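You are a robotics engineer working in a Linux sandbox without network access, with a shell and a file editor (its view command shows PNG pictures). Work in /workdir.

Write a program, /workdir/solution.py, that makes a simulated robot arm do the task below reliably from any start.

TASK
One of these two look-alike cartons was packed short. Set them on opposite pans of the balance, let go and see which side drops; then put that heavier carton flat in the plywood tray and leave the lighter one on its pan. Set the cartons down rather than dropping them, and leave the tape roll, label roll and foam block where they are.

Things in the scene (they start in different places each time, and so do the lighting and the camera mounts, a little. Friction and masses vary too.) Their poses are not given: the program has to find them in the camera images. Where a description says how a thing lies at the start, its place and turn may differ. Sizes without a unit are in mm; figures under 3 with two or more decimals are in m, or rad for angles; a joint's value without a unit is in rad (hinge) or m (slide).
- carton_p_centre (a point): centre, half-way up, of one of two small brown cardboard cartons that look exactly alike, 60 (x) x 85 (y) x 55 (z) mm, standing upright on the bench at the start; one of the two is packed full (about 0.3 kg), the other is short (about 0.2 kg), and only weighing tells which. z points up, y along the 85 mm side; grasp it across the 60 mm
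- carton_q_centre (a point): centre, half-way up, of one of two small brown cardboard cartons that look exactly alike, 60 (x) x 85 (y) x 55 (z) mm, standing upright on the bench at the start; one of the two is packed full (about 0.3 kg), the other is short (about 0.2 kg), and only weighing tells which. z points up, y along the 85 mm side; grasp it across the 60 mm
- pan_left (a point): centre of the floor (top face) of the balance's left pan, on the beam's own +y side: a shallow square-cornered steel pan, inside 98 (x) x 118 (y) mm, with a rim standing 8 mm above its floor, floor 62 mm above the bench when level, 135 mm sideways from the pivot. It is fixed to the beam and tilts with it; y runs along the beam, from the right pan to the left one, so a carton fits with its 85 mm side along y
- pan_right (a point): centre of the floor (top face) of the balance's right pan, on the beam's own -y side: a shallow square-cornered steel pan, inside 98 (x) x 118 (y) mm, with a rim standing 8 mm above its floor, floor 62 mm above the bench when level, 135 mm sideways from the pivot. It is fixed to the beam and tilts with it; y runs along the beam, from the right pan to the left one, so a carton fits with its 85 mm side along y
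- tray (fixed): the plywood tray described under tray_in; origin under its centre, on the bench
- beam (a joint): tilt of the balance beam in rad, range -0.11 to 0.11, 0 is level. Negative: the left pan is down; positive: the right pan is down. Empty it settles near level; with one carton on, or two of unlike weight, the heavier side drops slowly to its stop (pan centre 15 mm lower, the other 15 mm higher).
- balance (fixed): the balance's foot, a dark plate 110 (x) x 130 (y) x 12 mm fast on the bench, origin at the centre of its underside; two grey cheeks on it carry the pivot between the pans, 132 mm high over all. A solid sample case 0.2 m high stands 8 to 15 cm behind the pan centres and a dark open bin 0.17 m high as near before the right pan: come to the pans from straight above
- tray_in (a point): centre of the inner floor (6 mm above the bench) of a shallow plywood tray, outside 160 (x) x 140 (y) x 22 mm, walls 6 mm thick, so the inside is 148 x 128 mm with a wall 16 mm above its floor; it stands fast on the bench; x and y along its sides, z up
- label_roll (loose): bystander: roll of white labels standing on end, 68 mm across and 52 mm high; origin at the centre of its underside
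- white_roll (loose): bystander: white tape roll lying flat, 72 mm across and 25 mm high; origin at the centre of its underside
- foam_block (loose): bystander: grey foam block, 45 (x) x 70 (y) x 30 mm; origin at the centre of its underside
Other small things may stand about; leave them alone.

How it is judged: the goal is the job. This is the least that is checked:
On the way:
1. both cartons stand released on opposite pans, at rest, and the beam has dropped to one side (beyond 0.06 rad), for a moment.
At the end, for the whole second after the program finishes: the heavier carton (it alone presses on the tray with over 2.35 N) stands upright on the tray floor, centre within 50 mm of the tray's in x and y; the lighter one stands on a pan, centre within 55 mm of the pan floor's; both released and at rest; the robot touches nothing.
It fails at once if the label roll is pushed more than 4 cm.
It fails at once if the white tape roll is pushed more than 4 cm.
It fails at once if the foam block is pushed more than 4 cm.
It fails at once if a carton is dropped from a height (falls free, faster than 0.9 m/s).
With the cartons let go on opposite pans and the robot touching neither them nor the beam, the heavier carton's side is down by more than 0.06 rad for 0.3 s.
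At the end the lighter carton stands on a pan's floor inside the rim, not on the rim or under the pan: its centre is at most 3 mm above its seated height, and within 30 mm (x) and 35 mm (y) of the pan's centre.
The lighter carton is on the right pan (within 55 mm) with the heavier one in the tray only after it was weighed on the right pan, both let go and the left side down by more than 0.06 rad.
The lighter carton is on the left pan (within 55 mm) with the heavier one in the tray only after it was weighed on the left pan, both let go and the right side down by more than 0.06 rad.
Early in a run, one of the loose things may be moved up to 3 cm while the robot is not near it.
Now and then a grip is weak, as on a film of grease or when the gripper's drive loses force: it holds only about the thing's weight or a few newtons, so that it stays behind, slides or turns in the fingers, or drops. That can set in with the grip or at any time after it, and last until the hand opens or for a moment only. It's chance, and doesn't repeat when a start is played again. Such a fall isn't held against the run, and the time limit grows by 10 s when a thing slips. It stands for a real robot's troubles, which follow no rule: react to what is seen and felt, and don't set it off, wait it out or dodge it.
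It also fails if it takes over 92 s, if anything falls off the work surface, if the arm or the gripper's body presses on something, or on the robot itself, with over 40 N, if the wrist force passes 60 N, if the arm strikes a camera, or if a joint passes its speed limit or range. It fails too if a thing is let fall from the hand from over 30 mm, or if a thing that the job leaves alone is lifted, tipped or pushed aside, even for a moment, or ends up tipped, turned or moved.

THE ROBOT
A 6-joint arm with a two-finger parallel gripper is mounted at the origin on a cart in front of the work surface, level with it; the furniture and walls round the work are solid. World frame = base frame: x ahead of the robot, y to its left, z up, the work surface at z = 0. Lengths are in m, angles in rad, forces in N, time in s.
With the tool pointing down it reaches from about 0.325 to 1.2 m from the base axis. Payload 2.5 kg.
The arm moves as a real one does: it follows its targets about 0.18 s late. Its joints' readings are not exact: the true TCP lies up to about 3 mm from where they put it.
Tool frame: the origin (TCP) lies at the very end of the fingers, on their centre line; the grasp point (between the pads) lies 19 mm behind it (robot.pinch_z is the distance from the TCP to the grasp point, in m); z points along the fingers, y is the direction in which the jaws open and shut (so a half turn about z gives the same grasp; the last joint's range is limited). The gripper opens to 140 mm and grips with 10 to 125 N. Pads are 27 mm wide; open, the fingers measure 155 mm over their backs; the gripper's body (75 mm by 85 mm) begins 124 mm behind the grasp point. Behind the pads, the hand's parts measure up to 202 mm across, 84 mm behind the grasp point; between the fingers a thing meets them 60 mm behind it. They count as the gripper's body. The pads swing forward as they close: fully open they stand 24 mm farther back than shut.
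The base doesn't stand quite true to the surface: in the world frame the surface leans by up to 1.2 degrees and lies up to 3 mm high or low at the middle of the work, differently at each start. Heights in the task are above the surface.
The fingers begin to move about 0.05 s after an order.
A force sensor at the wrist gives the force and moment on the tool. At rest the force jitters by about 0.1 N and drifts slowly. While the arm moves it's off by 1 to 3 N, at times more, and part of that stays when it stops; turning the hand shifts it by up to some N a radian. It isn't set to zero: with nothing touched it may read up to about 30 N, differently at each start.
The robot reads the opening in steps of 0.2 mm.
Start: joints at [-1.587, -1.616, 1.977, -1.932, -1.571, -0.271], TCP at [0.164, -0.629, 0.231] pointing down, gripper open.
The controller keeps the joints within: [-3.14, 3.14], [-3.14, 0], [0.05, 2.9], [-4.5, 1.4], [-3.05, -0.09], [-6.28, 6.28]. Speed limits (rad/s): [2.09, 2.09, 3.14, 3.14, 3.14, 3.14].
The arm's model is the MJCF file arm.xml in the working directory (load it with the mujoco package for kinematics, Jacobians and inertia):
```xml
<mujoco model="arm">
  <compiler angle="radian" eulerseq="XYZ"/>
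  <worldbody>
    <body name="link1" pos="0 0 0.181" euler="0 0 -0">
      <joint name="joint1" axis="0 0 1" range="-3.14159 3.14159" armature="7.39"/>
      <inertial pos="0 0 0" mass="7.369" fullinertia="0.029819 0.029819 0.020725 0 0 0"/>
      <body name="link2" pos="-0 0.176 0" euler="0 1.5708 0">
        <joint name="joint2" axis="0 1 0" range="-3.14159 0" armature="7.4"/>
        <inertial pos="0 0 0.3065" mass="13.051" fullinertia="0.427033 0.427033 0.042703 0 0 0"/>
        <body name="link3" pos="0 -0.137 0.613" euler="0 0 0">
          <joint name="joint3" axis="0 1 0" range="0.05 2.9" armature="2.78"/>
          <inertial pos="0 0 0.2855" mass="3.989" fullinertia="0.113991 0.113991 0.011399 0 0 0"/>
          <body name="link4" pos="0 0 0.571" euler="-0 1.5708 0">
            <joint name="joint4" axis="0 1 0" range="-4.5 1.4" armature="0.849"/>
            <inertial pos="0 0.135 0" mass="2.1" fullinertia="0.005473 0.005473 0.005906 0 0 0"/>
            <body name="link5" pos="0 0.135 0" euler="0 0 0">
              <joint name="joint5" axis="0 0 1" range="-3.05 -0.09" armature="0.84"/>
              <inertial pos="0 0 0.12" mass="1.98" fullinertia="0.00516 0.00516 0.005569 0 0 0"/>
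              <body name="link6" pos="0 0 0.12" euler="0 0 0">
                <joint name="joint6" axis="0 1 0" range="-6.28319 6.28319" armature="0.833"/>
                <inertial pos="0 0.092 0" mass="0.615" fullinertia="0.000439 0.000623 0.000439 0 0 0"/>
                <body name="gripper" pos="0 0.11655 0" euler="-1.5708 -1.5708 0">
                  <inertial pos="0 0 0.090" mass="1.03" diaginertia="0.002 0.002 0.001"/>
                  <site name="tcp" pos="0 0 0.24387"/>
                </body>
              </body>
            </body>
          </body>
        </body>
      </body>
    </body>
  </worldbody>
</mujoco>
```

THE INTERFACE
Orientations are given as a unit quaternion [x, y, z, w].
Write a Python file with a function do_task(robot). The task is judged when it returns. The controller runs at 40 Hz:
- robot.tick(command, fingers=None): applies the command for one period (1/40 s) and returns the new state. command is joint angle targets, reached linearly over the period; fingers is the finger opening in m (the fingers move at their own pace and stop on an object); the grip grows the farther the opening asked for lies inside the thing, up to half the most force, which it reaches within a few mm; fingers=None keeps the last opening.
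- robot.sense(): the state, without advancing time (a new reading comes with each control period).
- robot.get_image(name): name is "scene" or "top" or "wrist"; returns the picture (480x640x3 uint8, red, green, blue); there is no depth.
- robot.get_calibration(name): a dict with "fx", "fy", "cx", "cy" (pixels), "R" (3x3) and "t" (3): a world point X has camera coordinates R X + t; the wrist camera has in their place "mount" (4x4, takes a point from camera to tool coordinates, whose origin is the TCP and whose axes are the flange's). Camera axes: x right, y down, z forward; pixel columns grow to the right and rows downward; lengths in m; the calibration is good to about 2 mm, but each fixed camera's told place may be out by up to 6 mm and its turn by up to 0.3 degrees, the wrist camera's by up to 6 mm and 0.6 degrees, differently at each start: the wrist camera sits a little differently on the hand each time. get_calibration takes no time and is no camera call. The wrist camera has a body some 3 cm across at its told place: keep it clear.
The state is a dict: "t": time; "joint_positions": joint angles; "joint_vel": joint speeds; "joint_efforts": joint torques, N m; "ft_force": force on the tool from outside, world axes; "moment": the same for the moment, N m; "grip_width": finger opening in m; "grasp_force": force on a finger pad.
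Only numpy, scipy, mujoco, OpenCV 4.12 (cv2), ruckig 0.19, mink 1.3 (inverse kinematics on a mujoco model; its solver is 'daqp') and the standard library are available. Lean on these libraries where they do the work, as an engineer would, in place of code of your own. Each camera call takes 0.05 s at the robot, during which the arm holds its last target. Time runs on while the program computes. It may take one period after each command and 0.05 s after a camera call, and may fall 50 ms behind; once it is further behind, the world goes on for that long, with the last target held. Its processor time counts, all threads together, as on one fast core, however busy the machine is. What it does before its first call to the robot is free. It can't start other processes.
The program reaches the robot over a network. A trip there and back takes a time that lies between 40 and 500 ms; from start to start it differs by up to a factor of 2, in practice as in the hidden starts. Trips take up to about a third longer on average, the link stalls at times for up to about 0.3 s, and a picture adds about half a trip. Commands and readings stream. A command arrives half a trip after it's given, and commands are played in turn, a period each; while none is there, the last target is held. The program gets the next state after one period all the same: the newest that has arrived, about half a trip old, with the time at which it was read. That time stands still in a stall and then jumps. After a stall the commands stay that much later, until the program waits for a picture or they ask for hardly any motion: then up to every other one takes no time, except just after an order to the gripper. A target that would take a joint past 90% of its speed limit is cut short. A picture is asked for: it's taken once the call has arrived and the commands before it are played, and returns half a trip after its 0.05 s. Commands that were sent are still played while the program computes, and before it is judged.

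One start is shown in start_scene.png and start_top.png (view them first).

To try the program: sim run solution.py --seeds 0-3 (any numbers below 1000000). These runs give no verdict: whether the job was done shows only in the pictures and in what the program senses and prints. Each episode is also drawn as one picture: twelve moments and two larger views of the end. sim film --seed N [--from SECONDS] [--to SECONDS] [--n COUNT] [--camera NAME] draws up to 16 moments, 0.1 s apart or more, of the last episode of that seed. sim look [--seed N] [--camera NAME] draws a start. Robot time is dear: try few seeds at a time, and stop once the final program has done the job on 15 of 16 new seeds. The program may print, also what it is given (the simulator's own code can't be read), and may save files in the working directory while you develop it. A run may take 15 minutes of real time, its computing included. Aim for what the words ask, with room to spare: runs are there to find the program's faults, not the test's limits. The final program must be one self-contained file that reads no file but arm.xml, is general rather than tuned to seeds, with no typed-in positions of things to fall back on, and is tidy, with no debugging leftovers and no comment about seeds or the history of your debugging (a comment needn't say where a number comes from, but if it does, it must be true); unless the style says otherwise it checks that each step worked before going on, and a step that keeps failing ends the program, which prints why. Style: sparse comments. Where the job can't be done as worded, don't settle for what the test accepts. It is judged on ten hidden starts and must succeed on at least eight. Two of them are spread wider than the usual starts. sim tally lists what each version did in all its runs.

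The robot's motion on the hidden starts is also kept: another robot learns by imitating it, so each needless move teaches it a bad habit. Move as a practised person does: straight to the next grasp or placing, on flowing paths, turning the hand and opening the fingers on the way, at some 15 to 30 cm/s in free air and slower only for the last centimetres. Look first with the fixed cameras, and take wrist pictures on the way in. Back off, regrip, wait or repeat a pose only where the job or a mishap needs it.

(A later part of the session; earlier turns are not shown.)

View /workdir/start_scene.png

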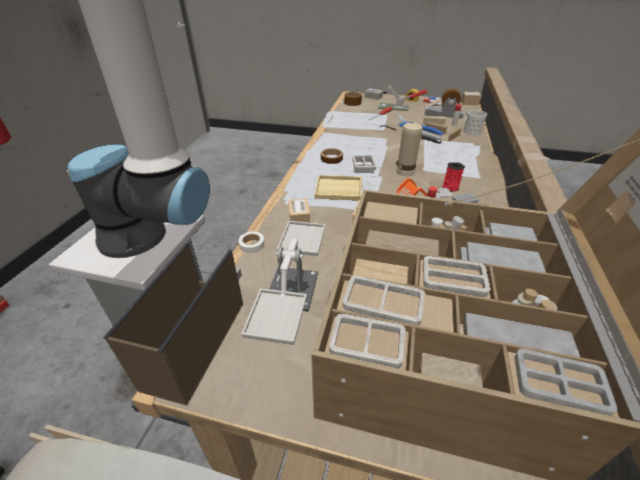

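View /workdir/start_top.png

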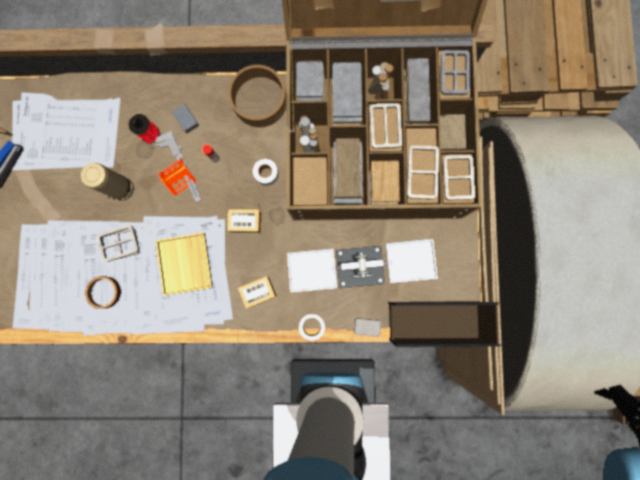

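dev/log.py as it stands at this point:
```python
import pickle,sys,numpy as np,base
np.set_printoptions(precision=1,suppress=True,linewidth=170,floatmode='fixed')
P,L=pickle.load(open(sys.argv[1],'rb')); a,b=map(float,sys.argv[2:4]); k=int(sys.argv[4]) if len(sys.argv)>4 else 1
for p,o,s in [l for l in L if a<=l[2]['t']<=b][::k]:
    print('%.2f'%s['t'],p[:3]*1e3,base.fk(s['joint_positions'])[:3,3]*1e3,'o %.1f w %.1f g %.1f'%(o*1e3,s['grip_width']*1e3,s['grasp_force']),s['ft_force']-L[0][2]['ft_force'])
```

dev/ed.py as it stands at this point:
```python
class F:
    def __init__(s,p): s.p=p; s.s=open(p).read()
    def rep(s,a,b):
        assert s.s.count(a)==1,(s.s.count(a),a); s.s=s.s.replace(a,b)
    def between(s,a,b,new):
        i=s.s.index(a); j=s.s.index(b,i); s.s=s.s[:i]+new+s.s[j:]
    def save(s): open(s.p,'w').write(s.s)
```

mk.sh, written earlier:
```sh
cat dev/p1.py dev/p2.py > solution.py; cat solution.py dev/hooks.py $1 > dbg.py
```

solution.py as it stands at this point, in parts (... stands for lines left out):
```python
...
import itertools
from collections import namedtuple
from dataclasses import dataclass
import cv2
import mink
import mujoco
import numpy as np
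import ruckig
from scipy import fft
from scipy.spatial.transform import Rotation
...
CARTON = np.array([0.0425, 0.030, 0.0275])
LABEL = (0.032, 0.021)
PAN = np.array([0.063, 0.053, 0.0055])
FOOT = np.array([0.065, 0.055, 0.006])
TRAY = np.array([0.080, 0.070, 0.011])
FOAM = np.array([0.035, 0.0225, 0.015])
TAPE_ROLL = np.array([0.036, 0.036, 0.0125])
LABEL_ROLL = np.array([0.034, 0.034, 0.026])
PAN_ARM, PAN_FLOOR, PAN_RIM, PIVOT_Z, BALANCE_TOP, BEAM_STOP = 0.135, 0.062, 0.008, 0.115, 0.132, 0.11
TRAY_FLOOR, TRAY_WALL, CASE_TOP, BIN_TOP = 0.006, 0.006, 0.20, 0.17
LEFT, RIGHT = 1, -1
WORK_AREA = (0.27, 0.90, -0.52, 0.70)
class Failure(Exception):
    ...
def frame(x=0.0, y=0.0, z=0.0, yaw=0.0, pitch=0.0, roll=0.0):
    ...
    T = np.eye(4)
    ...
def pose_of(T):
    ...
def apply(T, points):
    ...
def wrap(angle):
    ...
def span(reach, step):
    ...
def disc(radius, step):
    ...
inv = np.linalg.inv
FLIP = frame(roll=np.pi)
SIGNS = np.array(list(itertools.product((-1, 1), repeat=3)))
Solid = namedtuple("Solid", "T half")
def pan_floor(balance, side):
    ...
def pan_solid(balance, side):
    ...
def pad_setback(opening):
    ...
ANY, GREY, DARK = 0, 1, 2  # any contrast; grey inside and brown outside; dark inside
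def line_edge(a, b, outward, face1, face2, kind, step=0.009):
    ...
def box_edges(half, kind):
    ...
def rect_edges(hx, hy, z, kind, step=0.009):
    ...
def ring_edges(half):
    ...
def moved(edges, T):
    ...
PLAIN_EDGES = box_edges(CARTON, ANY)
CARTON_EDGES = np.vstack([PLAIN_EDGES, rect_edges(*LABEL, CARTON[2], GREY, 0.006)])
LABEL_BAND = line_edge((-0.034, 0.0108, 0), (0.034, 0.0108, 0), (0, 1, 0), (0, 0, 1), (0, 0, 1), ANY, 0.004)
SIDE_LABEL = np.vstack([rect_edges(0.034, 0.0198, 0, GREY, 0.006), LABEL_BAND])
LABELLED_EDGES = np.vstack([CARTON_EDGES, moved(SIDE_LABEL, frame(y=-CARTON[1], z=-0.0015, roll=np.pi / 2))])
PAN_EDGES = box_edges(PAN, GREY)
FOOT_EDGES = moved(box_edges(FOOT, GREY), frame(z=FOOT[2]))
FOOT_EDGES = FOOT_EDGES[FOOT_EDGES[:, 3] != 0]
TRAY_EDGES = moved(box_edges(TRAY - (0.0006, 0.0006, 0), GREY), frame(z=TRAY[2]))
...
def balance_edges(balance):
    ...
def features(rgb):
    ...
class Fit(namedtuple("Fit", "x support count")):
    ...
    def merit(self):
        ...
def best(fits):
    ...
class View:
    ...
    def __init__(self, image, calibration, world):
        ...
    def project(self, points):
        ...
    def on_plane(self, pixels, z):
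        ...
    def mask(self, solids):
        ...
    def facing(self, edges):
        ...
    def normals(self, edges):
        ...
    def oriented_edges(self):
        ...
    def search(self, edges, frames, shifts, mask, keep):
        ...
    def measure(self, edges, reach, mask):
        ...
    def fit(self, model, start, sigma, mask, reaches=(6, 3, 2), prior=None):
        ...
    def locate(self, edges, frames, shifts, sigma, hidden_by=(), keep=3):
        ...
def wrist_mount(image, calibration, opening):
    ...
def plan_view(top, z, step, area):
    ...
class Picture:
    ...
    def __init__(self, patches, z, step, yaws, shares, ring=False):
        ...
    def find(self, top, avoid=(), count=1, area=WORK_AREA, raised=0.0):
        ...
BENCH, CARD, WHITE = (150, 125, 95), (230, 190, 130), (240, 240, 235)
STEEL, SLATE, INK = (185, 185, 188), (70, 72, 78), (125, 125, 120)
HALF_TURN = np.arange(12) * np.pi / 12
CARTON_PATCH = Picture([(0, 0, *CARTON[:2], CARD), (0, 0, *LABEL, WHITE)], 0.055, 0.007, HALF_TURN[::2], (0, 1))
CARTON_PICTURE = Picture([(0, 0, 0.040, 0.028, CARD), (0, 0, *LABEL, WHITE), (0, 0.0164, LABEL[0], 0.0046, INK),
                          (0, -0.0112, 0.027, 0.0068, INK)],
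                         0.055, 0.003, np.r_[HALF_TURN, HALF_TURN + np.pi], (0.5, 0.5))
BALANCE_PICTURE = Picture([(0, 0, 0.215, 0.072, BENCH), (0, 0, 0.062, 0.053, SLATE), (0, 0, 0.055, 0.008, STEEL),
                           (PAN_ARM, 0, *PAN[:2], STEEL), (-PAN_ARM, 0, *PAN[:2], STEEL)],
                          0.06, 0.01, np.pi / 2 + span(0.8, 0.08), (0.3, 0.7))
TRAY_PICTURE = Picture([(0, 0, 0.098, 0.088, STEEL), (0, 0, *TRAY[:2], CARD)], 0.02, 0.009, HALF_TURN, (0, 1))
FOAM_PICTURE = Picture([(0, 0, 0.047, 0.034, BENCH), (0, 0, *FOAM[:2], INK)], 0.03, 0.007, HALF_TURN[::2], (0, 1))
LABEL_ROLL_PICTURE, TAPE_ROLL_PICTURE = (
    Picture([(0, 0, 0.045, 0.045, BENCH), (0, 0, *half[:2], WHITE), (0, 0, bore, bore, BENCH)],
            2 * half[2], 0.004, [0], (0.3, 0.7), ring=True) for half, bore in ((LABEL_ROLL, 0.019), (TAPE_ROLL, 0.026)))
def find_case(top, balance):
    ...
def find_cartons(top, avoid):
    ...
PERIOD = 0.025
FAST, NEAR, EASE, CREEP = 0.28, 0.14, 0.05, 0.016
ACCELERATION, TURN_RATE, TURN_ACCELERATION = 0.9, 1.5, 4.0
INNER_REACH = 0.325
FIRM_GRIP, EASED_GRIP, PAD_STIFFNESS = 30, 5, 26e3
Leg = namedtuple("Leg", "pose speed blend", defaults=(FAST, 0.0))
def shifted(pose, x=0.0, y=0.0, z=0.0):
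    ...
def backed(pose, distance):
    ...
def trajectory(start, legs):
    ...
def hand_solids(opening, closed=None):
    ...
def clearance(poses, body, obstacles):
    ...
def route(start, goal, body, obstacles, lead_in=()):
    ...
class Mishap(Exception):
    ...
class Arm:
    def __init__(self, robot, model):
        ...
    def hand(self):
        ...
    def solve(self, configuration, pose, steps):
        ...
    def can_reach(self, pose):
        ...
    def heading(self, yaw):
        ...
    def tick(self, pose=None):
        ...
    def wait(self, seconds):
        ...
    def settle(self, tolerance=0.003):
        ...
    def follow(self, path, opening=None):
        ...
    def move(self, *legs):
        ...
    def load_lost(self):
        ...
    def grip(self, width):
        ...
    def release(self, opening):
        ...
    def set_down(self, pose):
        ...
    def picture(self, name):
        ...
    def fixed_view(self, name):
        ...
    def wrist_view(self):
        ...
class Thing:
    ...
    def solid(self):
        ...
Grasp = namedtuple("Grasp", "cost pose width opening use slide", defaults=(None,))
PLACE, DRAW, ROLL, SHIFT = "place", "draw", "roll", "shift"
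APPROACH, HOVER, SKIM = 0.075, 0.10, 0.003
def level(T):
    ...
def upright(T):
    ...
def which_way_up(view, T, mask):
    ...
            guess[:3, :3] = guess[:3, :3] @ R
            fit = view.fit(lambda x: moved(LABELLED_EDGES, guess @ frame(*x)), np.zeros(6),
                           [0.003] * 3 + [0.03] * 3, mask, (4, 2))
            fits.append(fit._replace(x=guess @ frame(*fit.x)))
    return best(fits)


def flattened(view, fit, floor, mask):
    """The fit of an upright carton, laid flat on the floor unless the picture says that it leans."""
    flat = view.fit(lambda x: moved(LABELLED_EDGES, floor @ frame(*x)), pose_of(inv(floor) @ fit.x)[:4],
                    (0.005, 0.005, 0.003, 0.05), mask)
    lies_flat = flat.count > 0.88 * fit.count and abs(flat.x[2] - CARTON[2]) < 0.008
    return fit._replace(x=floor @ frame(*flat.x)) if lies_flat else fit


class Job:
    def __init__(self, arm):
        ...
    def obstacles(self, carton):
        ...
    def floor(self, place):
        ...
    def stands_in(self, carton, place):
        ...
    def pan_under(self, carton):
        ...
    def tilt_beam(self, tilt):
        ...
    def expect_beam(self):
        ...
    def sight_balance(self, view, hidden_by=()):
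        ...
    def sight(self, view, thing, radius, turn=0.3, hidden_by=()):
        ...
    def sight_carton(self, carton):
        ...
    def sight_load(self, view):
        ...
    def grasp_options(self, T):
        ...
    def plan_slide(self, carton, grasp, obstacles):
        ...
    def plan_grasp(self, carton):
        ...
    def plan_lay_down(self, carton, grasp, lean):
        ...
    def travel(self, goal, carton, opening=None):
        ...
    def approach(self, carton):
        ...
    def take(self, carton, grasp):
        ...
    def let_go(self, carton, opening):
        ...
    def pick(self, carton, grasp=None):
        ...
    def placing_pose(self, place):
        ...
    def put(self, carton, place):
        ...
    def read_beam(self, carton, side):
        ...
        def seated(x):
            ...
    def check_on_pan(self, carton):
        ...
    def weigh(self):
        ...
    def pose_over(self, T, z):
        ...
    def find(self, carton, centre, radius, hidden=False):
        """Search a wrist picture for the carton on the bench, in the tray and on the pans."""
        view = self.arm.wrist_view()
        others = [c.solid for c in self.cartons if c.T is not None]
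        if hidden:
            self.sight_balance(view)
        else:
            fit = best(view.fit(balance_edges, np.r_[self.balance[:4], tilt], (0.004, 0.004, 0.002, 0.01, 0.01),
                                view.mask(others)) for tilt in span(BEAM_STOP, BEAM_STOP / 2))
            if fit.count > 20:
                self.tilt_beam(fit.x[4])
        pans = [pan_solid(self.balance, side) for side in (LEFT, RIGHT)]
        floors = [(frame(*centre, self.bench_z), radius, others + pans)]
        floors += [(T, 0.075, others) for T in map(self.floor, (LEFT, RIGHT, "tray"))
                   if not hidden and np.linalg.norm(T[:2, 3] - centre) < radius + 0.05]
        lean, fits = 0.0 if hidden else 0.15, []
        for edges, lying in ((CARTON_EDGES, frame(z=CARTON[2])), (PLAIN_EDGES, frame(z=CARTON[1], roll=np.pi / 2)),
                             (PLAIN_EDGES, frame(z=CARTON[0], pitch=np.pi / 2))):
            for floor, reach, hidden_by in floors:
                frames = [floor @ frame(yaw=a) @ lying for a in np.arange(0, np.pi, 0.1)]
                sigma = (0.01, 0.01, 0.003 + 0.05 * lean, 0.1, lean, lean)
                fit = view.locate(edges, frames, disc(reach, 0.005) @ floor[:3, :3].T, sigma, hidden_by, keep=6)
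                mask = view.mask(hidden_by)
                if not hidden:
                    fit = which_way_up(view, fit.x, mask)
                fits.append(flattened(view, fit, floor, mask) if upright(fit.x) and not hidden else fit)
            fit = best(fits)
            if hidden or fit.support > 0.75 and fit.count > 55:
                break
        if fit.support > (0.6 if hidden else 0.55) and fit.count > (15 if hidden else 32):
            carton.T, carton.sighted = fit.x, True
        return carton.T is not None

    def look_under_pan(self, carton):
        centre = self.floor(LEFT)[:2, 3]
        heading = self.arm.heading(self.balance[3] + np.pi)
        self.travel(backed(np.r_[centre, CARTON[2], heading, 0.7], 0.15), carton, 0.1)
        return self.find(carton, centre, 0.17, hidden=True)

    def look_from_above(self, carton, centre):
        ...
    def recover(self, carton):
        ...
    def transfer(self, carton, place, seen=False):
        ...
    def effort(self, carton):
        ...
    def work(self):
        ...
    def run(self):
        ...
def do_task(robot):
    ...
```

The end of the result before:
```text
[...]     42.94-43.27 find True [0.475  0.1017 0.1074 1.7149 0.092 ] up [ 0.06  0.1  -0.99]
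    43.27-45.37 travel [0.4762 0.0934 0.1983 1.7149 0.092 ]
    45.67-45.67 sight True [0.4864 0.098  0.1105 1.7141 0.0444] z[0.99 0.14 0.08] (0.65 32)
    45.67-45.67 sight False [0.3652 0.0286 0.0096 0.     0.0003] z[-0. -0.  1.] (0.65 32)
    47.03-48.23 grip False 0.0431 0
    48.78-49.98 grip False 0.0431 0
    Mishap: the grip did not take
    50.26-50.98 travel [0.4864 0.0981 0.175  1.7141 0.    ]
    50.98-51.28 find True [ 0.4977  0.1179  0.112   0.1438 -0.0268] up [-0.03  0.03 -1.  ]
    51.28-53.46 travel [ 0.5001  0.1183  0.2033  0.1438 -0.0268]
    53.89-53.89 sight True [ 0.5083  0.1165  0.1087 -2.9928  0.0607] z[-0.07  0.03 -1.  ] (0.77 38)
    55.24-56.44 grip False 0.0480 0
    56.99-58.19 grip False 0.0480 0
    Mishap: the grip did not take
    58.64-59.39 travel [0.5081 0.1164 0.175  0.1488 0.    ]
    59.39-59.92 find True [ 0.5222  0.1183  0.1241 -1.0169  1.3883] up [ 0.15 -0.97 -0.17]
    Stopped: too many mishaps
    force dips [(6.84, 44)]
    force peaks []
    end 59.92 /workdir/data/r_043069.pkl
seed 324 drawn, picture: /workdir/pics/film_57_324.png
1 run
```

```bash
cd /workdir; python - <<'EOF'
import pickle,cv2,numpy as np,sys
P,L=pickle.load(open('data/r_043069.pkl','rb'))
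for i,p in enumerate(P[:7]): print(i,round(p[3],2),[(round(float(e[1]),2),int(e[2])) for e in p[4]][:14])
ims=[P[i][0] for i in (0,2,4,5)]
cv2.imwrite('pics/m.png',np.vstack([np.hstack(ims[:2]),np.hstack(ims[2:])])[...,::-1])
EOF
ls data | wc -l; cat dev/t1.py
```

View /workdir/pics/m.png

```text
0 0.1 [(0.87, 124), (0.82, 59)]
1 0.23 [(0.74, 74)]
2 4.61 [(0.7, 46), (0.97, 63), (0.63, 41), (0.61, 40)]
3 9.7 [(0.89, 55), (0.92, 24)]
4 13.98 [(0.57, 69), (0.28, 21), (0.27, 27), (0.34, 19), (0.26, 17), (0.26, 26), (0.44, 25)]
5 15.74 [(0.21, 11), (0.24, 12), (0.28, 14), (0.56, 34), (0.76, 46), (0.31, 27), (0.41, 35), (0.33, 33), (0.32, 32), (0.31, 31), (0.29, 25), (0.45, 22), (0.45, 22), (0.41, 35)]
6 17.88 [(0.8, 41), (0.35, 21), (0.76, 38), (0.81, 41), (0.81, 41), (0.47, 41), (0.47, 41), (0.74, 36), (0.39, 39), (0.74, 36), (0.37, 38)]
35
exec(open('dev/p1.py').read())
import pickle,time
L=pickle.load(open('data/looks.pkl','rb'))
def topview(s):
    im,c=L[s]; W=np.eye(4); W[:3,:3]=c['R']; W[:3,3]=c['t']; return View(im,c,W)
def draw(v,e,im,col=(255,0,0),k=1):
    e=e[v.facing(e)]
    for p in v.project(e[:,:3]): cv2.circle(im,tuple(np.int32(((p+.5)*k-.5).clip(-1e4,1e4)*16)),12,col,-1,cv2.LINE_AA,4)
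if __name__=='__main__':
  out=[];R=[]
  for s in range(120):
    t=time.process_time(); v=topview(s)
    (sb,B),=BALANCE_PICTURE.find(v)
    f=v.fit(balance_edges,pose_of(B),[.01,.01,0,.05,0],v.mask([]),reaches=(5,3,2)); b=f.x
    W=[find_case(v,b)]
    t1=time.process_time()
    tr=TRAY_PICTURE.find(v,W,2)
    ft=v.fit(lambda x:moved(TRAY_EDGES,frame(*x)),pose_of(tr[0][1])[:4],[.01,.01,0,.1],v.mask([]),reaches=(4,3,2))
    t2=time.process_time()
    av=W+[Solid(tr[0][1],TRAY),Solid(frame(*b[:4]),FOOT)]
    ca=find_cartons(v,av)
    t3=time.process_time()
    av+=[Solid(c[1],CARTON) for c in ca[:2] if c[0]>.6]
    r2=LABEL_ROLL_PICTURE.find(v,av); av.append(Solid(r2[0][1],LABEL_ROLL))
    r1=TAPE_ROLL_PICTURE.find(v,av); av.append(Solid(r1[0][1],TAPE_ROLL))
    fo=FOAM_PICTURE.find(v,av)
    t4=time.process_time()
    R.append([sb,tr[0][0],tr[1][0],*[c[0] for c in ca[:3]],r1[0][0],r2[0][0],fo[0][0],W[0].T[0,3]-.2,W[0].T[1,3]+.3])
    if s<3 or ca[1][0]<.7 or abs(R[-1][-1]-.11)>.01 or abs(R[-1][-2]-.67)>.006: print(s,'bal %.2f'%(sb),'tray %.2f %.2f'%(tr[0][0],tr[1][0]),'cart',np.round([c[0] for c in ca[:3]],2),'rolls',np.round([c[0] for c in r1+r2+fo],2),fo[0][1][:2,3].round(2),np.round([W[0].T[0,3]-.2,W[0].T[1,3]+W[0].half[1]],3),np.diff([t,t1,t2,t3,t4]).round(2) if s<3 else '')
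    im=v.image.copy(); draw(v,balance_edges(b),im); draw(v,moved(TRAY_EDGES,frame(*ft.x)),im)
    for c in ca[:2]: draw(v,moved(rect_edges(*CARTON[:2],.0275,0),c[1]),im,(0,255,0) if c[0]>.6 else (0,0,255))
    for w in W: draw(v,moved(box_edges(w.half,0),w.T),im,(255,255,0))
    draw(v,moved(ring_edges(TAPE_ROLL*[1,1,2]),r1[0][1]),im);draw(v,moved(ring_edges(LABEL_ROLL*[1,1,2]),r2[0][1]),im,(0,0,255));draw(v,moved(rect_edges(*FOAM[:2],.03,0),fo[0][1]),im)
    out.append(im[140:360,120:500])
  from mont import mont
  for k in range(4): mont(out[30*k:30*k+30],f'pics/m{k}.png',5)
  print(np.min(R,0).round(3),np.max(R,0).round(3),sep='\n')
```

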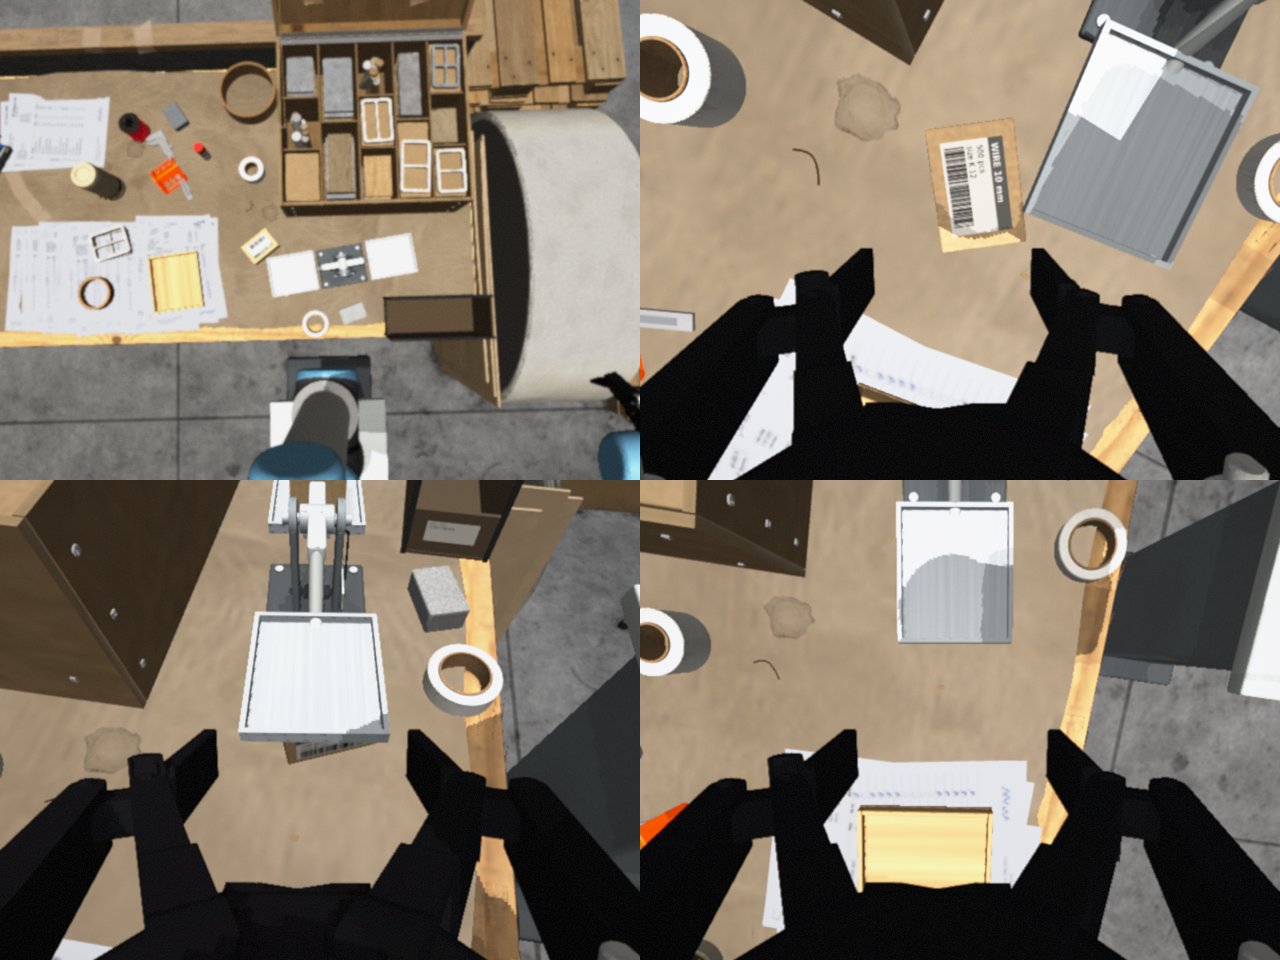

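View /workdir/pics/part_0_324.png

```bash
cd /workdir; python dev/log.py data/r_043069.pkl 6.3 7.8 2; cat dev/t8.py
```

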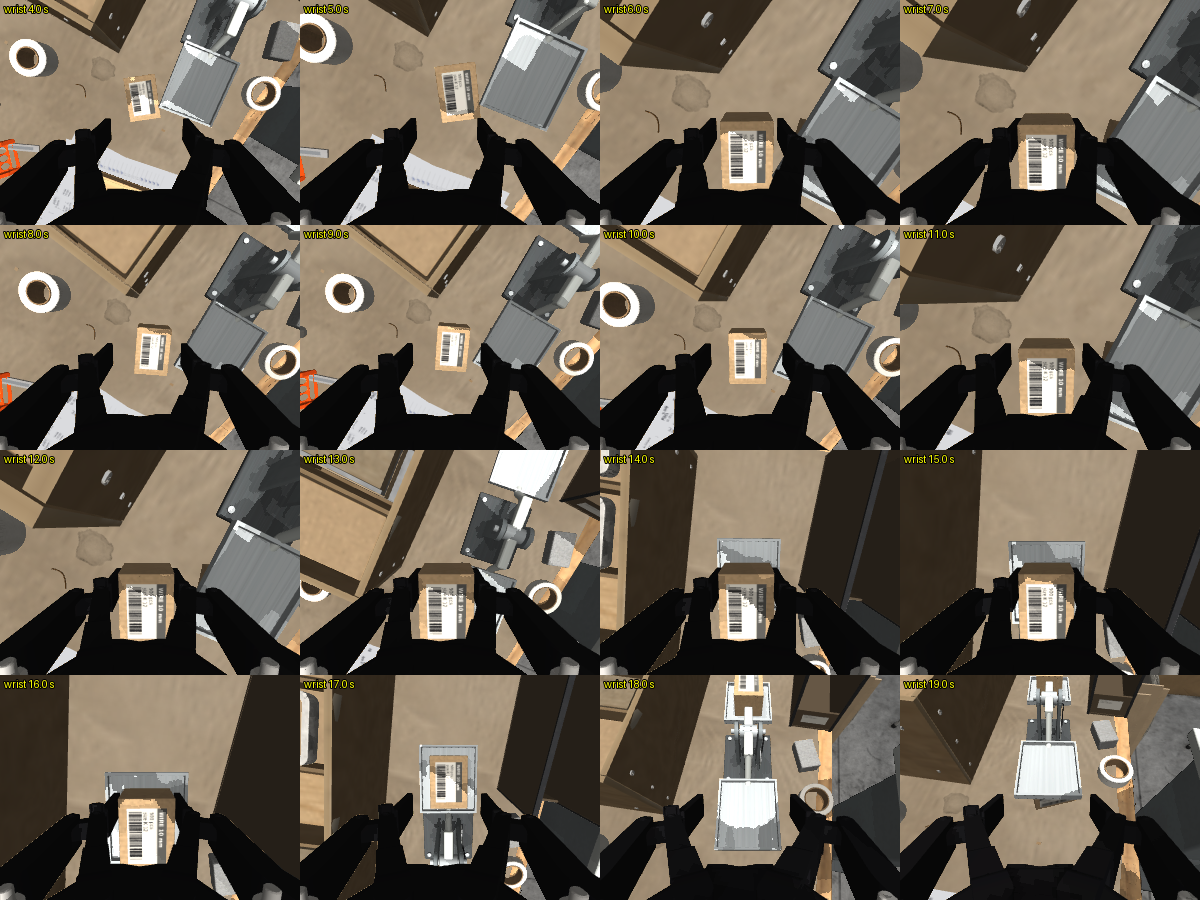

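```text
6.32 [597.6 131.9  23.0] [597.5 131.9  22.6] o 62.0 w 66.7 g 0.0 [ 0.2 -0.4 -0.1]
6.37 [597.6 131.9  23.6] [597.5 131.9  22.3] o 60.0 w 64.5 g 0.0 [ 0.1 -0.3  0.2]
6.42 [597.6 131.9  24.2] [597.5 131.9  22.3] o 58.0 w 62.4 g 0.0 [-0.0 -0.3  0.1]
6.47 [597.6 131.9  24.8] [597.5 131.9  22.6] o 56.0 w 60.4 g 2.6 [-0.3 -0.2  1.1]
6.52 [597.6 131.9  25.4] [597.5 131.9  22.9] o 54.0 w 59.1 g 27.5 [-0.2 -0.3 -1.3]
6.57 [597.6 131.9  25.7] [597.4 131.9  23.3] o 48.0 w 58.1 g 57.1 [-0.1 -0.3 -1.7]
6.62 [597.9 132.2  25.7] [597.4 131.9  23.8] o 48.0 w 57.9 g 63.0 [-0.0 -0.4 -1.8]
6.67 [599.0 133.3  25.7] [597.4 131.9  24.3] o 48.0 w 57.9 g 63.0 [ 0.1 -0.3 -1.7]
6.72 [601.1 135.4  25.7] [597.5 132.0  24.7] o 48.0 w 57.9 g 62.8 [-0.1 -0.4 -1.3]
6.77 [603.7 138.0  25.7] [597.7 132.2  25.0] o 48.0 w 57.9 g 62.6 [-0.1 -0.9 -1.8]
6.82 [606.1 140.5  25.7] [598.3 132.8  25.2] o 48.0 w 58.3 g 51.0 [-0.1 -0.8 -1.5]
6.87 [607.9 142.3  26.1] [599.4 133.9  25.3] o 48.0 w 58.7 g 40.9 [-0.0 -0.5 -1.7]
6.92 [608.7 143.1  27.7] [601.0 135.4  25.4] o 48.0 w 58.7 g 39.5 [-0.3 -0.6 -1.5]
6.97 [608.9 143.2  31.3] [602.7 137.2  25.6] o 48.0 w 58.7 g 39.2 [-0.2 -0.4 -2.3]
7.02 [608.9 143.2  37.1] [604.4 138.9  25.9] o 48.0 w 58.7 g 39.1 [ 0.0 -0.2 -1.9]
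7.07 [608.9 143.2  45.1] [605.7 140.2  26.8] o 48.0 w 58.7 g 38.9 [-0.1  0.1 -2.2]
7.12 [608.9 143.2  55.4] [606.7 141.2  28.8] o 48.0 w 57.7 g 67.2 [ 0.2  0.2 -3.3]
7.17 [608.9 143.2  67.6] [607.2 141.9  32.1] o 48.0 w 57.7 g 67.2 [ 0.5  0.7 -3.3]
7.22 [608.9 143.2  81.2] [607.7 142.4  37.1] o 48.0 w 57.7 g 67.2 [-0.2 -0.9 -3.3]
7.27 [608.9 143.2  95.1] [608.0 142.7  44.0] o 48.0 w 57.7 g 67.2 [ 0.7 -0.2 -3.5]
7.32 [608.9 143.2 109.1] [608.3 142.9  52.8] o 48.0 w 57.7 g 67.2 [-0.3 -0.8 -3.5]
7.37 [608.9 143.2 123.1] [608.6 143.0  63.2] o 48.0 w 57.7 g 67.2 [-0.7  0.2 -2.8]
7.42 [608.9 143.2 136.6] [608.9 143.1  74.8] o 48.0 w 57.7 g 67.2 [ 0.4 -1.5 -2.5]
7.47 [608.9 143.2 148.9] [609.2 143.1  87.2] o 48.0 w 57.7 g 67.2 [-0.5 -0.4 -2.7]
7.52 [608.8 142.8 159.2] [609.4 143.1 100.2] o 48.0 w 57.7 g 67.2 [-0.3 -0.8 -1.7]
7.57 [608.5 141.2 167.2] [609.6 143.1 113.3] o 48.0 w 57.7 g 67.2 [-0.5 -0.5 -1.3]
7.62 [607.9 137.7 173.0] [609.8 143.0 125.9] o 48.0 w 57.7 g 67.2 [-0.0  0.6 -1.1]
7.67 [606.9 132.0 176.6] [609.8 142.7 137.7] o 48.0 w 57.7 g 67.2 [ 0.1  0.6 -0.8]
7.72 [605.5 124.1 178.2] [609.6 141.8 148.2] o 48.0 w 57.7 g 67.2 [1.2 0.2 0.2]
7.77 [603.7 114.0 178.6] [609.2 139.9 156.9] o 48.0 w 57.7 g 67.2 [ 0.1  1.1 -0.9]
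__name__='x'
exec(open('solution.py').read())
import time,collections
m=mujoco.MjModel.from_xml_path('arm.xml')
class R:
    def sense(s): return dict(joint_positions=np.array([-1.587,-1.616,1.977,-1.932,-1.571,-0.271]),grip_width=.14,ft_force=np.zeros(3))
rng=np.random.default_rng(1); C=collections.Counter(); tm=[]; H=[]
for n in range(900):
    j=Job.__new__(Job); a=j.arm=Arm(R(),m); j.bench_z=0
    j.balance=np.array([rng.uniform(.49,.59),rng.uniform(-.2,.06),0,np.pi/2+rng.uniform(-.2,.45),.11])
    j.case=Solid(frame(.87,.112-.3,.1),np.array([.205,.305,.105])); j.tray=frame(rng.uniform(.47,.55),rng.uniform(.39,.46),0,rng.uniform(-.3,.3))
    c=Thing(frame(rng.uniform(.37,.66),rng.uniform(.08,.27),.0275,rng.uniform(0,3.14)),CARTON,CARTON_EDGES); j.cartons=[c]
    j.bystanders=[Thing(frame(rng.uniform(.36,.42),rng.uniform(.03,.12),.0125),TAPE_ROLL,0),Thing(frame(rng.uniform(.72,.79),rng.uniform(.17,.22),.026),LABEL_ROLL,0)]
    ob=j.obstacles(c); g=clearance(np.zeros((1,5)),[c.solid],ob)[0]
    if g[3:].min()<.012 or j.floor(RIGHT)[0,3]>.605: continue
    goal=np.r_[j.floor(RIGHT)[:2,3],.1,j.balance[3]-np.pi,0]; p0=a.pose
    for u in np.linspace(0,1,20): a.solve(a.target,p0+u*(goal-p0),2)
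    a.pose=goal
    t=time.process_time(); G=j.plan_grasp(c); tm.append(time.process_time()-t)
    loc=(inv(j.floor(LEFT))@c.T)[:2,3]
    C[(G.use,round(G.pose[4],1)) if G else None]+=1
    if not G: print('none',loc.round(3),round(wrap(pose_of(c.T)[3]-j.balance[3]),2),j.balance.round(2),c.T[:2,3].round(2))
    elif G.use==PLACE:
        j.load=inv(frame(*G.pose))@c.T; a.pose=backed(G.pose,.004); c.T=None
        for side in (LEFT,RIGHT):
            lead=[Leg(shifted(a.pose,*G.slide),NEAR,.004)] if G.slide.any() else ()
            P=route(a.pose,shifted(j.placing_pose(side),z=.05),[*hand_solids(.06),Solid(j.load,CARTON)],j.obstacles(c),lead); H.append(P[:,2].max())
            if H[-1]>.3: print('route',side,j.balance.round(2),G.pose.round(3),G.slide)
print(C,np.percentile(tm,[50,90,99,100]),np.percentile(H[::2],[10,50,90,99]),np.percentile(H[1::2],[10,50,90,99]))
```

```bash
cd /workdir/dev; python - <<'EOF'
from ed import F
f=F('p2.py')
f.rep('''def flattened(view''','''def looks_like_card(view, T, mask):
    """Whether a carton at T would be brown just inside its edges; steel and paper are not."""
    edges = moved(PLAIN_EDGES, T)
    u, v = np.int32(view.project(edges[:, :3] - 0.003 * edges[:, 6:9]).clip(0, np.flip(mask.shape) - 1)).T
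    seen = view.facing(edges) & (mask[v, u] == 0)
    return np.sum(view.feat[v, u, 1][seen] > 0.25) > 0.7 * seen.sum()


def flattened(view''')
f.rep('''                fits.append(flattened(view, fit, floor, mask) if upright(fit.x) and not hidden else fit)
''','''                    fit = flattened(view, fit, floor, mask) if upright(fit.x) else fit
                fits.append(fit if looks_like_card(view, fit.x, mask) else fit._replace(support=0))
''')
f.rep('''        centre = self.floor(LEFT)[:2, 3]
        heading = self.arm.heading(self.balance[3] + np.pi)
        self.travel(backed(np.r_[centre, CARTON[2], heading, 0.7], 0.15), carton, 0.1)
        return self.find(carton, centre, 0.17, hidden=True)
''','''        """A low, slanting look along the beam: a carton may stand under the left pan."""
        pan, heading = self.floor(LEFT), self.arm.heading(self.balance[3] + np.pi)
        self.travel(np.r_[(pan @ frame(x=0.16))[:2, 3], 0.085, heading, 0.95], carton, 0.1)
        return self.find(carton, pan[:2, 3], 0.12, hidden=True)
''')
f.save()
EOF
cd ..; sh dev/mk.sh; cat > dev/t9.py <<'EOF'
__name__='x'
exec(open('solution.py').read())
import pickle,glob
R=[]
for n in sorted(glob.glob('data/r_*.pkl')):
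    P,L=pickle.load(open(n,'rb'))
    for k,(im,c,w,t,fits) in enumerate(P):
        if k<2 or 'mount' not in c: continue
        v=View(im,c,w); v.blocked=cv2.morphologyEx(cv2.inRange(im,(0,0,0),(42,42,42))//255,cv2.MORPH_OPEN,np.ones((9,9),np.uint8)); m=v.mask([])
        for e,s,cnt in fits:
            if s>.72 and len(e) in (len(PLAIN_EDGES),len(CARTON_EDGES),len(LABELLED_EDGES)):
                e=e[:len(PLAIN_EDGES)]
                u,w_=np.int32(v.project(e[:,:3]-.003*e[:,6:9]).clip(0,np.flip(m.shape)-1)).T
                seen=v.facing(e)&(m[w_,u]==0); R.append((n[-10:-4],k,round(float(np.mean(v.feat[w_,u,1][seen]>.25)),2),round(float(s),2),int(cnt)))
R.sort(key=lambda r:r[2]); print(len(R)); 
seen=set()
for r in R:
    if r[2]<.85 and r[:2] not in seen: seen.add(r[:2]); print(r)
EOF
python dev/t9.py
```

```text
556
('043069', 5, 0.0, 0.81, 42)
('043069', 6, 0.0, 0.8, 41)
('043069', 10, 0.0, 0.94, 8)
('043069', 11, 0.0, 0.81, 41)
('043069', 13, 0.0, 0.8, 2)
('043069', 14, 0.0, 0.83, 54)
('043069', 15, 0.0, 0.98, 5)
('043069', 17, 0.0, 0.78, 14)
('043069', 18, 0.0, 0.81, 41)
('043069', 7, 0.04, 0.74, 13)
('902743', 5, 0.27, 0.76, 29)
('282348', 3, 0.41, 0.98, 13)
('552902', 2, 0.44, 0.89, 17)
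('343578', 4, 0.47, 0.84, 31)
('902743', 4, 0.48, 0.75, 29)
('329196', 4, 0.49, 0.98, 26)
('024419', 4, 0.55, 0.79, 38)
('343578', 5, 0.55, 0.86, 46)
('518229', 7, 0.55, 0.96, 52)
('827432', 6, 0.57, 0.76, 65)
('827432', 8, 0.59, 0.76, 65)
('024419', 5, 0.64, 0.87, 55)
('329196', 5, 0.75, 0.88, 45)
('455768', 2, 0.76, 0.75, 63)
('549105', 5, 0.78, 0.92, 72)
('765972', 6, 0.78, 0.9, 77)
('765972', 8, 0.78, 0.88, 76)
('091342', 2, 0.79, 0.88, 39)
('992117', 8, 0.81, 0.87, 59)
('455768', 3, 0.83, 0.83, 73)
('992117', 2, 0.83, 0.76, 55)
('519084', 7, 0.84, 0.83, 72)
('549105', 6, 0.84, 0.84, 56)
```

```bash
cd /workdir; sed -i 's/\[seen\]>.25/[seen]>.15/; s/r\[2\]<.85/r[2]<.7/' dev/t9.py; python dev/t9.py; sed -i 's/\[seen\] > 0.25) > 0.7 \* seen/[seen] > 0.15) > 0.45 * seen/' dev/p2.py; sh dev/mk.sh; sim run dbg.py --seeds 324
```

```text
556
('043069', 5, 0.0, 0.81, 42)
('043069', 6, 0.0, 0.8, 41)
('043069', 10, 0.0, 0.94, 8)
('043069', 11, 0.0, 0.81, 41)
('043069', 13, 0.0, 0.8, 2)
('043069', 14, 0.0, 0.83, 54)
('043069', 15, 0.0, 0.98, 5)
('043069', 17, 0.0, 0.78, 14)
('043069', 18, 0.0, 0.81, 41)
('043069', 7, 0.04, 0.74, 13)
('902743', 5, 0.27, 0.76, 29)
('282348', 3, 0.43, 0.98, 13)
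('343578', 4, 0.48, 0.84, 31)
('902743', 4, 0.48, 0.75, 29)
('329196', 4, 0.49, 0.98, 26)
('024419', 4, 0.55, 0.79, 38)
('518229', 7, 0.58, 0.96, 52)
('024419', 5, 0.64, 0.87, 55)
('343578', 5, 0.64, 0.86, 46)
('552902', 2, 0.67, 0.89, 17)
seed 324: ran (37.2 s, 0.4 s of it while the program computed)
  peaks (forces smoothed over 0.04 s; joint_speed as a share of its limit): {'wrist_N': 21.02, 'joint_speed': 0.58}
  printed:
    0.23-0.23 plan_grasp cost 0.91 [ 0.573   0.1981  0.0188 -1.0472  0.    ] open 0.084 slide [0. 0. 0.] place
    0.23-0.23 plan_grasp cost 0.91 [ 0.573   0.1981  0.0188 -1.0472  0.    ] open 0.084 slide [0. 0. 0.] place
    0.23-4.31 travel [ 0.573   0.1981  0.1188 -1.0472  0.    ]
    4.64-4.64 sight_balance [ 0.5208 -0.0502  0.0008  1.718   0.0003] (0.70 47)
    4.64-4.64 sight True [0.5793 0.1557 0.0301 2.226  0.0002] z[ 0. -0.  1.] (0.97 63)
    4.64-4.64 plan_grasp cost 2.33 [ 0.5976  0.1319  0.0214 -0.9155 -0.0002] open 0.072 slide [0.0113 0.0113 0.    ] place
    6.19-6.57 grip True 0.0587 42
    6.57-9.42 travel [ 0.5451 -0.2134  0.1336 -1.4236 -0.    ]
    9.72-9.72 sight_load [-0.0293  0.0005  0.0096  3.1416  0.0167] (0.92 54)
    9.72-9.72 sight_balance [ 0.5216 -0.0514 -0.0001  1.717   0.0001] (0.91 24)
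    9.72-11.28 set_down dz 1.1 mm grip 5
    11.47-14.15 travel [ 0.4781  0.2445  0.085  -1.4246  0.95  ]
    14.48-14.48 sight_balance [ 0.5216 -0.0514  0.001   1.717   0.11  ] (0.45 64)
    14.15-14.48 find True [0.49   0.0955 0.0293 0.4018 0.    ] up [0. 0. 1.]
    14.48-14.48 plan_grasp cost 14.87 [ 0.4878  0.1006  0.0205 -1.169   1.1   ] open 0.109 slide [0.1109 0.064  0.    ] draw
    14.48-15.37 travel [ 0.453   0.1826  0.0658 -1.169   1.1   ]
    15.67-15.67 sight_balance [ 0.5216 -0.0514  0.001   1.717   0.11  ] (0.42 59)
    15.67-15.67 sight True [0.4859 0.0936 0.0296 0.2308 0.0003] z[-0. -0.  1.] (0.66 33)
    15.67-15.67 sight True [0.3634 0.0293 0.0111 0.     0.0012] z[-0. -0.  1.] (0.96 26)
    15.67-15.67 plan_grasp cost 14.46 [ 0.487   0.0892  0.0208 -1.34    1.1   ] open 0.109 slide [-0.0905  0.0905  0.    ] draw
    17.12-17.52 grip True 0.0865 39
    19.12-21.62 travel [ 0.3949  0.1863  0.1221 -2.9107 -0.0003]
    21.91-21.91 sight_balance [ 0.5241 -0.0523  0.0018  1.7147  0.11  ] (0.56 20)
    21.91-21.91 sight True [0.3987 0.187  0.0295 0.3823 0.0013] z[-0. -0.  1.] (0.82 71)
    23.13-23.61 grip True 0.0583 36
    23.61-25.43 travel [ 0.5045  0.0828  0.1606 -1.4269 -0.11  ]
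    25.74-25.74 sight_load [ 0.001   0.0001 -0.0054 -3.1354  0.0354] (0.90 70)
    25.74-25.74 sight_balance [ 0.522  -0.0519  0.0024  1.7168  0.1102] (0.73 37)
    25.74-27.19 set_down dz -0.2 mm grip 5
    27.39-28.14 travel [ 0.5021  0.0837  0.1772 -1.4309  0.    ]
    28.14-28.43 read_beam -0.098 [ 0.5018  0.0787  0.0774  1.7155 -0.0916] [0.89 0.89 0.64 0.41 0.33]
       fixed check 0.66 [ 0.5346 -0.1818] [ 0.5416 -0.1868]
    28.70-28.82 read_beam -0.098 [ 0.5019  0.0791  0.0768  1.7157 -0.0904] [0.89 0.87 0.69 0.46 0.3 ]
    30.14-30.62 grip True 0.0587 41
    30.62-33.02 travel [ 0.4917  0.4188  0.0768 -1.4439  0.    ]
    33.37-33.37 sight_load [ 0.0009  0.      0.0062  3.1409 -0.0006] (0.86 67)
    33.37-34.47 set_down dz 7.4 mm grip 10
    34.67-35.42 travel [ 0.4888  0.4175  0.1098 -1.4546  0.    ]
    35.75-35.75 sight True [0.4882 0.4185 0.0394 1.6855 0.0016] z[ 0. -0.  1.] (0.79 68)
       fixed check 0.74 [ 0.5368 -0.1824] [ 0.5408 -0.1814]
    Done: the heavier carton is in the tray, the lighter on the right pan
    force dips []
    force peaks [(34.5, 22)]
    end 35.88 /workdir/data/r_043069.pkl
seed 324 drawn, picture: /workdir/pics/film_58_324.png
1 run
```

```bash
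cd /workdir; python - <<'EOF'
import sys
__name__='x'
exec(open('dev/t1.py').read())
P,L=pickle.load(open('data/r_043069.pkl','rb')); out=[]
for k in (4,5):
    im,c,w,t,fits=P[k]; print([(round(float(e[1]),2),int(e[2])) for e in fits]); v=View(im,c,w)
    o=cv2.resize(im,None,fx=2,fy=2,interpolation=cv2.INTER_CUBIC); o2=o.copy()
    draw(v,fits[0][0],o2,(255,0,0),2)
    e=max([f for f in fits if len(f[0])==len(CARTON_EDGES)],key=lambda f:f[1]*f[2]); draw(v,e[0],o2,(0,255,0),2)
    out.append(np.hstack([o[60:560,340:940],o2[60:560,340:940]]))
cv2.imwrite('pics/m.png',np.vstack(out)[...,::-1])
EOF
python dev/log.py data/r_043069.pkl 16.6 19.4 6
```

View /workdir/pics/m.png

```text
[(0.45, 64), (0.76, 31), (0.77, 30), (0.71, 24), (0.44, 14), (0.59, 21), (0.46, 14)]
[(0.42, 59), (0.63, 28), (0.66, 33), (0.62, 19), (0.96, 26)]
16.60 [480.2 117.7  35.8] [474.0 144.1  49.3] o 109.0 w 109.0 g 0.0 [ 0.2  0.8 -0.0]
16.75 [484.5  99.8  26.4] [478.3 127.7  40.6] o 109.0 w 109.0 g 0.0 [ 0.4 -0.0 -1.6]
16.90 [486.8  89.7  21.1] [482.5 110.2  31.3] o 109.0 w 109.0 g 0.0 [ 0.2  0.3 -0.8]
17.05 [487.0  89.2  20.8] [485.3  96.6  24.3] o 109.0 w 109.0 g 0.0 [-0.0 -0.1 -1.2]
17.20 [486.8  89.7  21.1] [486.5  91.2  21.7] o 94.0 w 109.0 g 0.0 [-0.3 -0.1 -0.6]
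17.35 [486.5  91.3  21.9] [486.8  90.0  21.2] o 88.0 w 92.5 g 0.4 [0.8 0.3 0.0]
17.50 [486.1  92.8  22.7] [486.7  90.7  21.7] o 82.0 w 87.1 g 28.3 [-1.8 -0.7  3.1]
17.65 [484.6  94.6  22.9] [486.2  92.0  22.2] o 73.0 w 85.1 g 64.2 [-0.3  0.3 -3.4]
17.80 [473.6 105.6  22.9] [485.0  93.7  22.5] o 73.0 w 85.1 g 64.3 [ 0.4  0.1 -3.4]
17.95 [458.7 120.4  22.9] [478.3 100.6  22.5] o 73.0 w 85.1 g 64.3 [ 0.7  0.1 -3.5]
18.10 [443.9 135.2  22.9] [466.3 113.0  22.5] o 73.0 w 85.1 g 64.3 [ 0.3  0.6 -4.2]
18.25 [429.0 150.1  22.9] [452.3 127.3  22.4] o 73.0 w 85.1 g 64.3 [ 0.1  0.5 -4.7]
18.40 [414.2 164.9  22.9] [437.6 142.0  22.4] o 73.0 w 85.1 g 64.3 [-0.1  0.6 -4.7]
18.55 [400.3 178.8  22.9] [422.8 156.8  22.4] o 73.0 w 85.1 g 64.3 [-0.5  0.5 -3.9]
18.70 [395.6 183.6  22.9] [408.7 170.9  22.5] o 73.0 w 85.1 g 64.3 [ 0.4  1.0 -4.1]
18.85 [395.5 183.6  22.9] [399.7 179.6  22.6] o 73.0 w 85.1 g 64.3 [-0.8  0.6 -3.7]
19.00 [395.5 183.6  22.9] [396.5 182.6  22.7] o 109.0 w 85.1 g 64.3 [-0.4  0.6 -3.9]
19.15 [395.5 183.6  22.9] [395.8 183.4  22.9] o 109.0 w 108.4 g 0.0 [-0.2  0.5 -0.6]
19.30 [394.4 188.5  25.4] [395.6 183.6  22.9] o 109.0 w 109.0 g 0.0 [-0.2  0.1 -0.7]
```

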